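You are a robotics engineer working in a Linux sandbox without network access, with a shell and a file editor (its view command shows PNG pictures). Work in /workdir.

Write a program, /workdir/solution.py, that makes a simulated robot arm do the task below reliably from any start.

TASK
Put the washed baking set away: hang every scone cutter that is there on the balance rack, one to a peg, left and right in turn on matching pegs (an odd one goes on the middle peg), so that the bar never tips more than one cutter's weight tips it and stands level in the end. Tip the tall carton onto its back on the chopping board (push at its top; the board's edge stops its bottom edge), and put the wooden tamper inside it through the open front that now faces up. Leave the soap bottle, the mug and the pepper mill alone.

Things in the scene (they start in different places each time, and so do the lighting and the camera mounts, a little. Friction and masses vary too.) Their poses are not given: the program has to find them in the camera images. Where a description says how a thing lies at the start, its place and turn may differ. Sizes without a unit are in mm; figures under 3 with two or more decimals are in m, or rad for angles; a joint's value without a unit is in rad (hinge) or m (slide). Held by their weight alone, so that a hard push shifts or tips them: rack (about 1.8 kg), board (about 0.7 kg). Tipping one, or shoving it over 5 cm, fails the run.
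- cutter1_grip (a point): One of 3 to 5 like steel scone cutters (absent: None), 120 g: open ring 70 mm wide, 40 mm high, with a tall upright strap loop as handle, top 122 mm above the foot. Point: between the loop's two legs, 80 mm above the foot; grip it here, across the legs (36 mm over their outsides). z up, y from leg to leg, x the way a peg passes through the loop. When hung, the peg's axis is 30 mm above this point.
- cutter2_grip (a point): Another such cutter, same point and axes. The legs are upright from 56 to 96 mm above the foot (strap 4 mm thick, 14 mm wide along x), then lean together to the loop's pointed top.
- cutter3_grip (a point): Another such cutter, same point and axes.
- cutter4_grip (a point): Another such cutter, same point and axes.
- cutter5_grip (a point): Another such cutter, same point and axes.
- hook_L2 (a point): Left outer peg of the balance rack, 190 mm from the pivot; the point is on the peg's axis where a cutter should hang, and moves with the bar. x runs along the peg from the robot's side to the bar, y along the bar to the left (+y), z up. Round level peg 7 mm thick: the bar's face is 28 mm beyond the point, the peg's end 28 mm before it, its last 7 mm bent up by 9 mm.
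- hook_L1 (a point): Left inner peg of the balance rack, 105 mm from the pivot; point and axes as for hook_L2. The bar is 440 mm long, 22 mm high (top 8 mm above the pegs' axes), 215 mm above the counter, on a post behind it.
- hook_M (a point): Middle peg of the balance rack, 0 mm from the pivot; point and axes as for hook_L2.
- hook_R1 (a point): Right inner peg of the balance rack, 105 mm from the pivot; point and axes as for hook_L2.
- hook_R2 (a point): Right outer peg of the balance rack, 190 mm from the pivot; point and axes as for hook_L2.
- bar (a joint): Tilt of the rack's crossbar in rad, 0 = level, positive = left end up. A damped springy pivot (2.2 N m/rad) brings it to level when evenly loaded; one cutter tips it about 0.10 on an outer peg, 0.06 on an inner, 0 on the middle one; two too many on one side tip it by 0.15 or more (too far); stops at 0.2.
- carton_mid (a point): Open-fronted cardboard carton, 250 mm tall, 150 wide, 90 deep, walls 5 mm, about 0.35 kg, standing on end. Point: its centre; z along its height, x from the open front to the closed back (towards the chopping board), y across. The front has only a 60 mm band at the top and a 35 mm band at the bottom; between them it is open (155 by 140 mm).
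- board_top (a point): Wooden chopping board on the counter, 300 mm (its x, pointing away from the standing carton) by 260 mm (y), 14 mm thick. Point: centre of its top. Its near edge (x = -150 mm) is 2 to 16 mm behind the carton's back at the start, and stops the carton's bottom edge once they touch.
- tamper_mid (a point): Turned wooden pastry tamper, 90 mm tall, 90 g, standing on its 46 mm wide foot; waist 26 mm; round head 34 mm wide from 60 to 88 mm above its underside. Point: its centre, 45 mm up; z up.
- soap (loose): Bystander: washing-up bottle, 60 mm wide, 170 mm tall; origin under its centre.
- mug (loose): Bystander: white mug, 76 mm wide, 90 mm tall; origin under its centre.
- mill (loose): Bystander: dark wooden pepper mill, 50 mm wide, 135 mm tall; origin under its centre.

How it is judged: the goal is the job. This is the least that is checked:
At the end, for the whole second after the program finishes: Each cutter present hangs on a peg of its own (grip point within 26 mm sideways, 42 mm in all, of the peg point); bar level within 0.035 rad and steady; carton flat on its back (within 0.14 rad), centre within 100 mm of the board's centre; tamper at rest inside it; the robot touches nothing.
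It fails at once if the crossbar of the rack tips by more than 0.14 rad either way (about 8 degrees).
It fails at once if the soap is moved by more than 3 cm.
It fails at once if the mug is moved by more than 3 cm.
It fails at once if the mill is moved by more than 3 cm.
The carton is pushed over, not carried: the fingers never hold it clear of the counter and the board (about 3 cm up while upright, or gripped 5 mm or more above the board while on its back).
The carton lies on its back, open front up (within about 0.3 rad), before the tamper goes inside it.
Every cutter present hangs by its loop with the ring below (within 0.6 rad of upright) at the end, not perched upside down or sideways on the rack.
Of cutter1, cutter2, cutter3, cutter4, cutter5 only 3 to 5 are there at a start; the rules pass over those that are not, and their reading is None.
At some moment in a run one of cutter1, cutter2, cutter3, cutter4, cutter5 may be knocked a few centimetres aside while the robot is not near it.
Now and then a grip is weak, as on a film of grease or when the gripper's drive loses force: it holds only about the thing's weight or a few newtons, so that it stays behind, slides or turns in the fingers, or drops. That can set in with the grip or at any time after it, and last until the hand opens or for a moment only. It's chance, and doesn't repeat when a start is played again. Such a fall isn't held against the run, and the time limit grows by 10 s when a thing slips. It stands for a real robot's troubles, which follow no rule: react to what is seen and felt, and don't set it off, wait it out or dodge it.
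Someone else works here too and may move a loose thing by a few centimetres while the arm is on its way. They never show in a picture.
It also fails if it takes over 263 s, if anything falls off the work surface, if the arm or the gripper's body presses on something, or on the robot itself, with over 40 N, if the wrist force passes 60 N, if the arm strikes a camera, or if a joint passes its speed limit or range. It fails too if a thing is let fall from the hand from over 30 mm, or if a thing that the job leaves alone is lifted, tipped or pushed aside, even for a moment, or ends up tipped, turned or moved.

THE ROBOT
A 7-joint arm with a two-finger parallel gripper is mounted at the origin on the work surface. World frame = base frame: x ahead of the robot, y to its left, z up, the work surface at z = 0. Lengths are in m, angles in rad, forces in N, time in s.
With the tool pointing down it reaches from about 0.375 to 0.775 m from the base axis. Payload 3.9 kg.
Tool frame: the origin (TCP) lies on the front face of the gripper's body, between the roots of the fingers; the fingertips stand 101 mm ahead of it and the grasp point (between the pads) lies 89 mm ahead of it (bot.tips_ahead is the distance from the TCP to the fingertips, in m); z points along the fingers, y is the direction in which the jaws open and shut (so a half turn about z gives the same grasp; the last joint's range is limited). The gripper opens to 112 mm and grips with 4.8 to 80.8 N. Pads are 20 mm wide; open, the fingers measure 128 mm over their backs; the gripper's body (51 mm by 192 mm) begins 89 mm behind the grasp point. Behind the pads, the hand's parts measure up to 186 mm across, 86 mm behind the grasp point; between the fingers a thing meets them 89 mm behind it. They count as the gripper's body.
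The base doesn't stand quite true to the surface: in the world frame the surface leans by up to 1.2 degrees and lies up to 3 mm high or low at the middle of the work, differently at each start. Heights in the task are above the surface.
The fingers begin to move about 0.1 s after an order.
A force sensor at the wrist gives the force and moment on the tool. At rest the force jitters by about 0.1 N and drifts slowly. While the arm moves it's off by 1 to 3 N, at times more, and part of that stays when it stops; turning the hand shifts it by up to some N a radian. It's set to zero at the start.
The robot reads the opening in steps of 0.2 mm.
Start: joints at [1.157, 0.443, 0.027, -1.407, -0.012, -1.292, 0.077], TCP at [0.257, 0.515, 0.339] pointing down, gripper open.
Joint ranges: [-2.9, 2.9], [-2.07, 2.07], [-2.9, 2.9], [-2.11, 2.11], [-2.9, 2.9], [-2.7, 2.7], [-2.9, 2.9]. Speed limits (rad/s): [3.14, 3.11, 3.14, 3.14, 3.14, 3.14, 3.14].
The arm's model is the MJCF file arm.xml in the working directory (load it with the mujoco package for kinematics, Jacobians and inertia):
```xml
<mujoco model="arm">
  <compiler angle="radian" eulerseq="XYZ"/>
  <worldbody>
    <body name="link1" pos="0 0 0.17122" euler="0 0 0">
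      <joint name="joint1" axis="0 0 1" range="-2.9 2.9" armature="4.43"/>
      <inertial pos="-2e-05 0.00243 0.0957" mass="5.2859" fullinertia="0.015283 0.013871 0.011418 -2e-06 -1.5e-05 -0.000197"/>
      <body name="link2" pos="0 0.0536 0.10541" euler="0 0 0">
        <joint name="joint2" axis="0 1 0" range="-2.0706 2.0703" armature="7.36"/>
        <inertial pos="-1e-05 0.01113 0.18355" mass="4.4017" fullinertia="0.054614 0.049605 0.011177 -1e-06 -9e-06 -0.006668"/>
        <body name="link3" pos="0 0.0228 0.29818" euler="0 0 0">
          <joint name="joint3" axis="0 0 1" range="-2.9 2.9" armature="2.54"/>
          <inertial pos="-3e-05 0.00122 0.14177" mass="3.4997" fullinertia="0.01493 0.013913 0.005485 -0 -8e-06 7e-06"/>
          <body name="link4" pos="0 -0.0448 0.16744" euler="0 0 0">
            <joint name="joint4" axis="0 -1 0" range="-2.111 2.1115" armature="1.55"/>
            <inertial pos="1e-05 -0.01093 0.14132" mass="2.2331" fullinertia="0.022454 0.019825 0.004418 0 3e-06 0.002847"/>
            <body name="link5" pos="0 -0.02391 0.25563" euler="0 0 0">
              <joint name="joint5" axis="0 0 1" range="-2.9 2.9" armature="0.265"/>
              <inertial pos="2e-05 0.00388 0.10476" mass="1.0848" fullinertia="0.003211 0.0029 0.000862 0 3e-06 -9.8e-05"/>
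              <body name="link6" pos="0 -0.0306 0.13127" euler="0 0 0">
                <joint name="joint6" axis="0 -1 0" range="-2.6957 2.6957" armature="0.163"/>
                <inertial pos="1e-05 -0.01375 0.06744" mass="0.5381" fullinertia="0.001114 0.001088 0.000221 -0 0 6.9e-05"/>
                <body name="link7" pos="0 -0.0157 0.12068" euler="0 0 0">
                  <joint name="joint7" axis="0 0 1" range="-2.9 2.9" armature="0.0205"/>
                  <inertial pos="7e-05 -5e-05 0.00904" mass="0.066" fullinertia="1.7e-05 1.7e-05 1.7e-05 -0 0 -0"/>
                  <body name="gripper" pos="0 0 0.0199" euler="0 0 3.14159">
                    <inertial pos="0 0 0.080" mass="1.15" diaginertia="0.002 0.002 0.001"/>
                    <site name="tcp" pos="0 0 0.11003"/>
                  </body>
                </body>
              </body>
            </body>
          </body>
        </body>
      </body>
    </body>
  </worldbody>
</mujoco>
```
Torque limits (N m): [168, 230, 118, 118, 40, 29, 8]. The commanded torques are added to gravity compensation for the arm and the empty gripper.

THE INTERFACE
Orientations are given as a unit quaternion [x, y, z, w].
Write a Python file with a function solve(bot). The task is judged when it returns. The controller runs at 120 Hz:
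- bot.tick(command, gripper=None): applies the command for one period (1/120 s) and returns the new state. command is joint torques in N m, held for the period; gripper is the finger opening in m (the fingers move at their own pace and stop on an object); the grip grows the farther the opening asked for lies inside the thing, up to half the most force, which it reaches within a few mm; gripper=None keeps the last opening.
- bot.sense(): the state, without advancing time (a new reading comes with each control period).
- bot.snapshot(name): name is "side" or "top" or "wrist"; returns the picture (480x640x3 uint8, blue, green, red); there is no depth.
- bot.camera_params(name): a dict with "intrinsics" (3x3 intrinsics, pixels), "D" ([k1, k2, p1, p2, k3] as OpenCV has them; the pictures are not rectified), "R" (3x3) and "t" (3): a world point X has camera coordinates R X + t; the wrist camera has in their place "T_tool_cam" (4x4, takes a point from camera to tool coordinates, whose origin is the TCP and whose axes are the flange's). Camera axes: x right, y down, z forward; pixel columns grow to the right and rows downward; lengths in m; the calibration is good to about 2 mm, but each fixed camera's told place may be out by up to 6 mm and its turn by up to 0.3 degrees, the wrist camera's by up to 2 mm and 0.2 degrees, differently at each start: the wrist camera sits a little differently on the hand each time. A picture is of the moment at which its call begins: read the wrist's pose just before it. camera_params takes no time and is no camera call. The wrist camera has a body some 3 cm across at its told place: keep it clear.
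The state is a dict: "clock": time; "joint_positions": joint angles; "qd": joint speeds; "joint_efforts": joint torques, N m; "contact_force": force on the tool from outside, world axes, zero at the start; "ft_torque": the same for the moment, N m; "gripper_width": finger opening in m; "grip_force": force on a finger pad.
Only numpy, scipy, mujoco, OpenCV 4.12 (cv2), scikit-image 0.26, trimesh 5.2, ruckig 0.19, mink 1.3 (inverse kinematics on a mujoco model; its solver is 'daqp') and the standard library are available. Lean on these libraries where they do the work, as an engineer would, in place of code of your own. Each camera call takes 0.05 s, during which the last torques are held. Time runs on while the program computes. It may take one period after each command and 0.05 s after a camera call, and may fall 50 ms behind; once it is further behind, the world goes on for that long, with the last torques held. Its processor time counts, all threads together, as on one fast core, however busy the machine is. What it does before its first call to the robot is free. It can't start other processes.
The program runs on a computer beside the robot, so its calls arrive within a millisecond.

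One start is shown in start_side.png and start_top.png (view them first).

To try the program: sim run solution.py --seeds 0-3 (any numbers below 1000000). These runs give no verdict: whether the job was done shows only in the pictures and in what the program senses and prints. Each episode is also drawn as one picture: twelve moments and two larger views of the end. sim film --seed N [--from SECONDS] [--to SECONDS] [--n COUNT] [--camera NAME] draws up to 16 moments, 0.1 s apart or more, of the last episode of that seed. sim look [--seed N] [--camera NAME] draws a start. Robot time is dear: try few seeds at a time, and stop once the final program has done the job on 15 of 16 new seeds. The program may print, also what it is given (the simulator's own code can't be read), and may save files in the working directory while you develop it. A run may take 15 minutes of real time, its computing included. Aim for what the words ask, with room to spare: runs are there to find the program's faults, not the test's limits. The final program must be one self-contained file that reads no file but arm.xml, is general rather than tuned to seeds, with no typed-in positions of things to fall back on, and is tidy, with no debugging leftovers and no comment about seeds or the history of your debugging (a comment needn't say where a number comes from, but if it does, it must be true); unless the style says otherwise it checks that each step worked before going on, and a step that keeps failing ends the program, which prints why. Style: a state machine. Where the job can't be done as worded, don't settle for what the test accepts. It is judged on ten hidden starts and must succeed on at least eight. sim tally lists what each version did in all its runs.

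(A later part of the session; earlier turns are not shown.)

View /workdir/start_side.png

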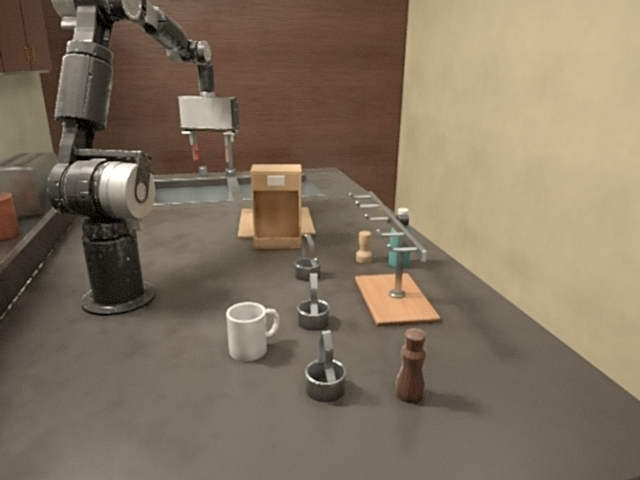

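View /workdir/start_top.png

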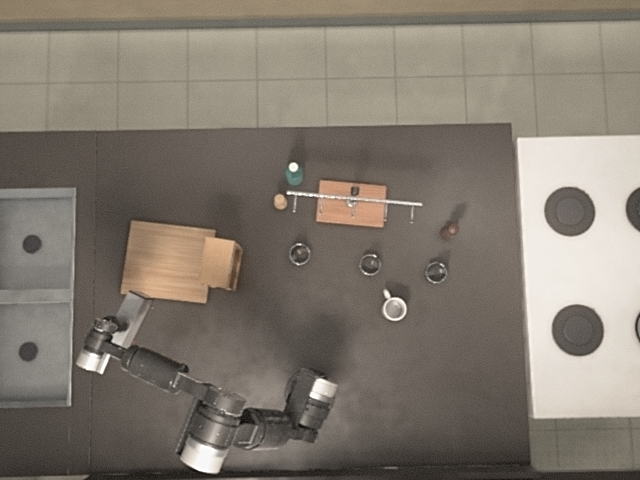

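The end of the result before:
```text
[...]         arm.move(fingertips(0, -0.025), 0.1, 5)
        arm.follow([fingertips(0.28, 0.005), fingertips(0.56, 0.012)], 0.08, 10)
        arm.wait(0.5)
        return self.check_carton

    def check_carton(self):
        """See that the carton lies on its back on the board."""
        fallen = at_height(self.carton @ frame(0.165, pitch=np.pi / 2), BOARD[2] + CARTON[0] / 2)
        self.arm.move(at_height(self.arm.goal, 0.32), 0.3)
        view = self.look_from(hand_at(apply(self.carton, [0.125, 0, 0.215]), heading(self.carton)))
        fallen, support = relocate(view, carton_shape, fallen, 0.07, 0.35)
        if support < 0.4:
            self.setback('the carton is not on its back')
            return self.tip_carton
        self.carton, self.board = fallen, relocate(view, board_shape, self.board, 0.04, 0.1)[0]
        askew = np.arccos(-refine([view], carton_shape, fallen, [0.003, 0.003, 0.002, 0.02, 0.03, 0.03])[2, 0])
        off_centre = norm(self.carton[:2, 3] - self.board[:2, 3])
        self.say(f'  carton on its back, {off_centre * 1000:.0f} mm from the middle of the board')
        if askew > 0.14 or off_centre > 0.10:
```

```bash
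cd /workdir && cat > fin.sh <<'P'
sim run solution.py --seeds $1 > fin_$1.txt; grep -vE '^ +[0-9.]+ s  (survey|tip_carton|check_carton|pick_tamper|stow_tamper|check_tamper|inspect_rack|pick_cutter|carry_cutter|hang_cutter|finish|recover|secure_load)$' fin_$1.txt
P
sh fin.sh 1000-1003
```

```text
seed 1000: ran (106.1 s, 4.46 s of it while the program computed)
  peaks (forces smoothed over 0.04 s; joint_speed as a share of its limit): {'wrist_N': 10.94, 'joint_speed': 0.58}; upsets: ['cutter1 was moved 30 mm at 8.8 s', 'cutter1 knocked at 53.9 s']
  printed:
       9.8 s    5 cutters
      18.6 s    carton on its back, 61 mm from the middle of the board
      34.3 s    bar at -0.001 rad; hung: []; standing: 5
      46.6 s    bar at -0.057 rad; hung: ['L1']; standing: 4
      60.2 s    bar at +0.001 rad; hung: ['L1', 'R1']; standing: 3
      74.4 s    bar at -0.096 rad; hung: ['L1', 'L2', 'R1']; standing: 2
      88.9 s    bar at +0.005 rad; hung: ['L1', 'L2', 'R1', 'R2']; standing: 1
     103.4 s    bar at +0.004 rad; hung: ['L1', 'L2', 'M', 'R1', 'R2']; standing: 0
     104.8 s  done: 5 cutters hung, bar at +0.006 rad, tamper in the carton
seed 1001: ran (80.33 s, 3.94 s of it while the program computed)
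  peaks (forces smoothed over 0.04 s; joint_speed as a share of its limit): {'wrist_N': 10.52, 'joint_speed': 0.55}; upsets: ['cutter1 was moved 31 mm at 41.9 s', 'cutter3 knocked at 54.0 s']
  printed:
       7.3 s    3 cutters
      15.5 s    carton on its back, 54 mm from the middle of the board
      22.3 s    slip in stow_tamper (the grip went weak)
      39.0 s    bar at -0.002 rad; hung: []; standing: 3
      52.5 s    bar at -0.059 rad; hung: ['L1']; standing: 2
      65.6 s    bar at -0.005 rad; hung: ['L1', 'R1']; standing: 1
      77.6 s    bar at -0.004 rad; hung: ['L1', 'M', 'R1']; standing: 0
      79.0 s  done: 3 cutters hung, bar at -0.004 rad, tamper in the carton
seed 1002: ran (90.38 s, 3.63 s of it while the program computed)
  peaks (forces smoothed over 0.04 s; joint_speed as a share of its limit): {'wrist_N': 10.74, 'joint_speed': 0.56}; upsets: ['cutter2 knocked at 46.8 s']
  printed:
      11.1 s    4 cutters
      18.7 s    carton on its back, 60 mm from the middle of the board
      34.1 s    bar at +0.002 rad; hung: []; standing: 4
      46.9 s    bar at -0.053 rad; hung: ['L1']; standing: 3
      59.7 s    bar at +0.001 rad; hung: ['L1', 'R1']; standing: 2
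      73.5 s    bar at -0.101 rad; hung: ['L1', 'L2', 'R1']; standing: 1
      87.6 s    bar at -0.005 rad; hung: ['L1', 'L2', 'R1', 'R2']; standing: 0
      89.0 s  done: 4 cutters hung, bar at -0.004 rad, tamper in the carton
seed 1003: ran (104.28 s, 4.0 s of it while the program computed)
  peaks (forces smoothed over 0.04 s; joint_speed as a share of its limit): {'wrist_N': 10.29, 'joint_speed': 0.52}; upsets: ['cutter1 was moved 34 mm at 8.5 s', 'cutter3 knocked at 9.8 s']
  printed:
      10.1 s    5 cutters
      17.8 s    carton on its back, 60 mm from the middle of the board
      32.1 s    bar at -0.003 rad; hung: []; standing: 5
      46.2 s    bar at -0.058 rad; hung: ['L1']; standing: 4
      59.5 s    bar at -0.004 rad; hung: ['L1', 'R1']; standing: 3
      73.9 s    bar at -0.110 rad; hung: ['L1', 'L2', 'R1']; standing: 2
      88.0 s    bar at -0.006 rad; hung: ['L1', 'L2', 'R1', 'R2']; standing: 1
     101.5 s    bar at -0.007 rad; hung: ['L1', 'L2', 'M', 'R1', 'R2']; standing: 0
     102.9 s  done: 5 cutters hung, bar at -0.007 rad, tamper in the carton
seed 1000 drawn, picture: /workdir/pics/film_38_1000.png
seed 1001 drawn, picture: /workdir/pics/film_38_1001.png
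seed 1002 drawn, picture: /workdir/pics/film_38_1002.png
seed 1003 drawn, picture: /workdir/pics/film_38_1003.png
4 run
```

View /workdir/pics/film_38_1000.png

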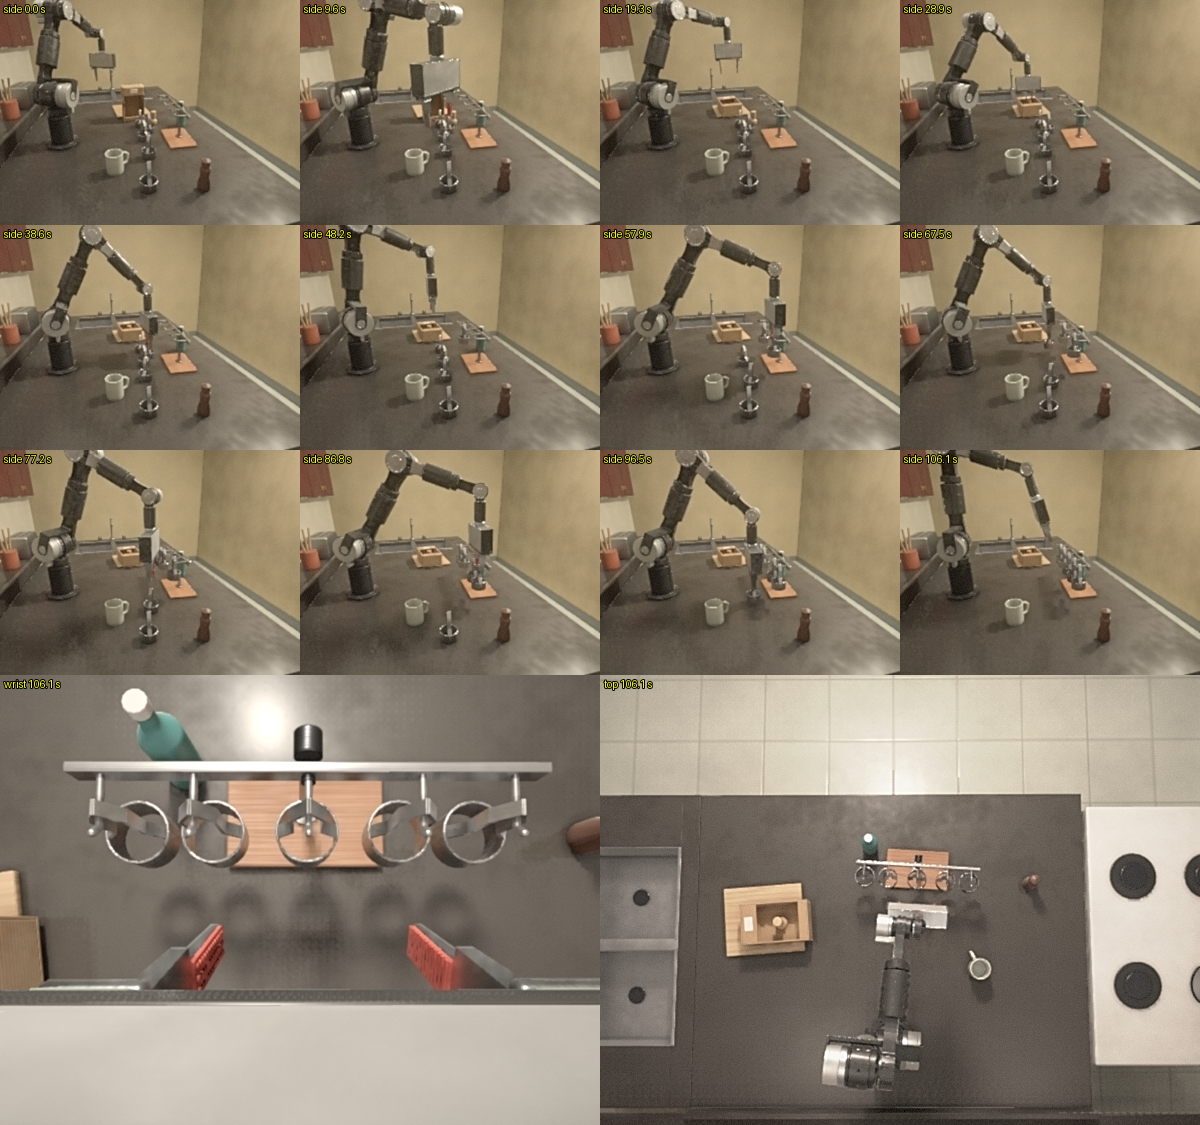

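```bash
cd /workdir && sh fin.sh 1004-1007
```

```text
seed 1004: stopped at 230.80 s: the force at the wrist passed 60 N (230.8 s, 28.19 s of it while the program computed)
  peaks (forces smoothed over 0.04 s; joint_speed as a share of its limit): {'wrist_N': 63.1, 'joint_speed': 0.59}; upsets: ['cutter5 knocked at 9.1 s', 'rack was moved 32 mm at 49.1 s']
  printed:
       8.4 s    3 cutters
      16.6 s    carton on its back, 59 mm from the middle of the board
      30.8 s    bar at -0.002 rad; hung: []; standing: 3
      36.8 s  set_cutter_down
      52.1 s    bump in hang_cutter (9 N on the hand)
      52.8 s    bump in recover (9 N on the hand)
      59.9 s    bar at +0.159 rad; hung: []; standing: 2
      59.9 s  search_cutters
      59.9 s    searching for cutters
      61.9 s    bump in search_cutters (15 N on the hand)
      69.8 s    bar at -0.001 rad; hung: []; standing: 2
      69.8 s  search_cutters
      69.8 s    searching for cutters
      71.9 s    bump in search_cutters (16 N on the hand)
      80.5 s    bar at +0.158 rad; hung: []; standing: 2
      80.5 s  search_cutters
      80.5 s    searching for cutters
      93.9 s    bar at +0.156 rad; hung: []; standing: 3
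     101.5 s  set_cutter_down
     125.0 s    bar at +0.148 rad; hung: []; standing: 3
     125.9 s    no clear way to grip a cutter
     146.3 s    bar at -0.084 rad; hung: ['L1']; standing: 3
     146.3 s  search_cutters
     146.3 s    searching for cutters
     161.5 s    bar at -0.116 rad; hung: ['L1']; standing: 3
     168.7 s  set_cutter_down
     175.8 s    no clear way to grip a cutter
     196.7 s    bar at -0.155 rad; hung: []; standing: 2
     196.7 s  search_cutters
     196.7 s    searching for cutters
     217.4 s  pick_fallen_cutter
     221.6 s    bump in pick_fallen_cutter (10 N on the hand)
     226.2 s    bar at -0.157 rad; hung: []; standing: 2
     226.2 s  pick_fallen_cutter
seed 1005: ran (87.37 s, 4.25 s of it while the program computed)
  peaks (forces smoothed over 0.04 s; joint_speed as a share of its limit): {'wrist_N': 8.99, 'joint_speed': 0.49}
  printed:
       7.3 s    4 cutters
      15.5 s    carton on its back, 62 mm from the middle of the board
      29.9 s    bar at +0.003 rad; hung: []; standing: 4
      43.5 s    bar at -0.056 rad; hung: ['L1']; standing: 3
      56.1 s    bar at -0.003 rad; hung: ['L1', 'R1']; standing: 2
      70.8 s    bar at -0.103 rad; hung: ['L1', 'L2', 'R1']; standing: 1
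      84.6 s    bar at -0.007 rad; hung: ['L1', 'L2', 'R1', 'R2']; standing: 0
      86.0 s  done: 4 cutters hung, bar at -0.007 rad, tamper in the carton
seed 1006: ran (82.04 s, 3.19 s of it while the program computed)
  peaks (forces smoothed over 0.04 s; joint_speed as a share of its limit): {'wrist_N': 10.76, 'joint_speed': 0.51}; upsets: ['cutter2 knocked at 32.0 s', 'cutter1 was moved 27 mm at 55.2 s']
  printed:
       9.5 s    3 cutters
      17.2 s    carton on its back, 58 mm from the middle of the board
      22.9 s    slip in stow_tamper (the grip went weak)
      39.0 s    bar at -0.001 rad; hung: []; standing: 3
      51.9 s    bar at -0.060 rad; hung: ['L1']; standing: 2
      64.6 s    bar at -0.001 rad; hung: ['L1', 'R1']; standing: 1
      66.2 s    a cutter has moved
      79.3 s    bar at -0.000 rad; hung: ['L1', 'M', 'R1']; standing: 0
      80.7 s  done: 3 cutters hung, bar at -0.001 rad, tamper in the carton
seed 1007: ran (93.37 s, 3.6 s of it while the program computed)
  peaks (forces smoothed over 0.04 s; joint_speed as a share of its limit): {'wrist_N': 11.9, 'joint_speed': 0.54}; upsets: ['cutter1 knocked at 22.6 s', 'cutter1 was moved 19 mm at 31.5 s']
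  printed:
       7.1 s    4 cutters
      15.3 s    carton on its back, 68 mm from the middle of the board
      22.7 s    slip in stow_tamper (the grip went weak)
      29.2 s    bar at +0.001 rad; hung: []; standing: 4
      34.4 s    slip in carry_cutter (the grip went weak)
      50.6 s    bar at -0.056 rad; hung: ['L1']; standing: 3
      63.8 s    bar at -0.002 rad; hung: ['L1', 'R1']; standing: 2
      76.9 s    bar at -0.099 rad; hung: ['L1', 'L2', 'R1']; standing: 1
      90.6 s    bar at +0.005 rad; hung: ['L1', 'L2', 'R1', 'R2']; standing: 0
      92.0 s  done: 4 cutters hung, bar at +0.005 rad, tamper in the carton
seed 1004 drawn, picture: /workdir/pics/film_42_1004.png
seed 1005 drawn, picture: /workdir/pics/film_42_1005.png
seed 1006 drawn, picture: /workdir/pics/film_42_1006.png
seed 1007 drawn, picture: /workdir/pics/film_42_1007.png
4 run
```

```bash
cd /workdir && sim film --seed 1004 --from 47 --to 62 --n 16 --camera wrist; sed -n 1,30p fin_1004-1007.txt; cat > dev/hook_stop.py <<'P'

def HOOK(j):
    say=j.say
    def s2(t):
        say(t)
        if j.arm.state['clock']>68 and not t.startswith(('giving',' ')): raise Failure('dev stop')
    j.say=s2
P

```

```text
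picture: /workdir/pics/part_3_1004.png
seed 1004: stopped at 230.80 s: the force at the wrist passed 60 N (230.8 s, 28.19 s of it while the program computed)
  peaks (forces smoothed over 0.04 s; joint_speed as a share of its limit): {'wrist_N': 63.1, 'joint_speed': 0.59}; upsets: ['cutter5 knocked at 9.1 s', 'rack was moved 32 mm at 49.1 s']
  printed:
       0.0 s  survey
       8.4 s    3 cutters
       8.4 s  tip_carton
      15.2 s  check_carton
      16.6 s    carton on its back, 59 mm from the middle of the board
      16.6 s  pick_tamper
      21.8 s  stow_tamper
      27.3 s  check_tamper
      29.0 s  inspect_rack
      30.8 s    bar at -0.002 rad; hung: []; standing: 3
      30.8 s  pick_cutter
      36.8 s  set_cutter_down
      40.1 s  pick_cutter
      45.8 s  carry_cutter
      48.6 s  hang_cutter
      52.1 s    bump in hang_cutter (9 N on the hand)
      52.1 s  recover
      52.8 s    bump in recover (9 N on the hand)
      52.8 s  recover
      54.1 s  inspect_rack
      59.9 s    bar at +0.159 rad; hung: []; standing: 2
      59.9 s  search_cutters
      59.9 s    searching for cutters
      61.9 s    bump in search_cutters (15 N on the hand)
      61.9 s  recover
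      62.8 s  inspect_rack
      69.8 s    bar at -0.001 rad; hung: []; standing: 2
```

View /workdir/pics/part_3_1004.png

```bash
cd /workdir && sim film --seed 1004 --from 48.4 --to 53 --n 16 --camera side;  sim film --seed 1004 --from 48.4 --to 63 --n 16 --camera top
```

View /workdir/pics/part_4_1004.png

View /workdir/pics/part_5_1004.png

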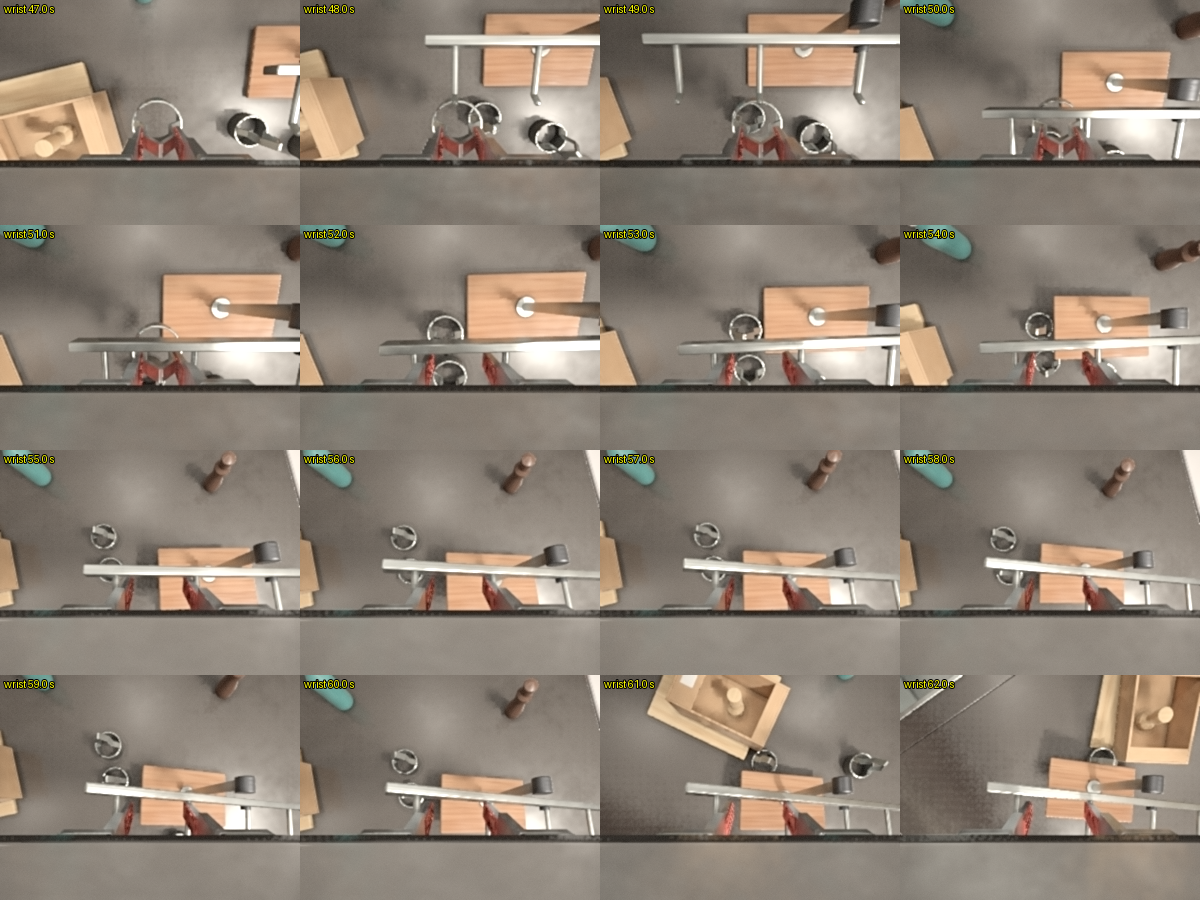

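```text
picture: /workdir/pics/part_4_1004.png
picture: /workdir/pics/part_5_1004.png
```

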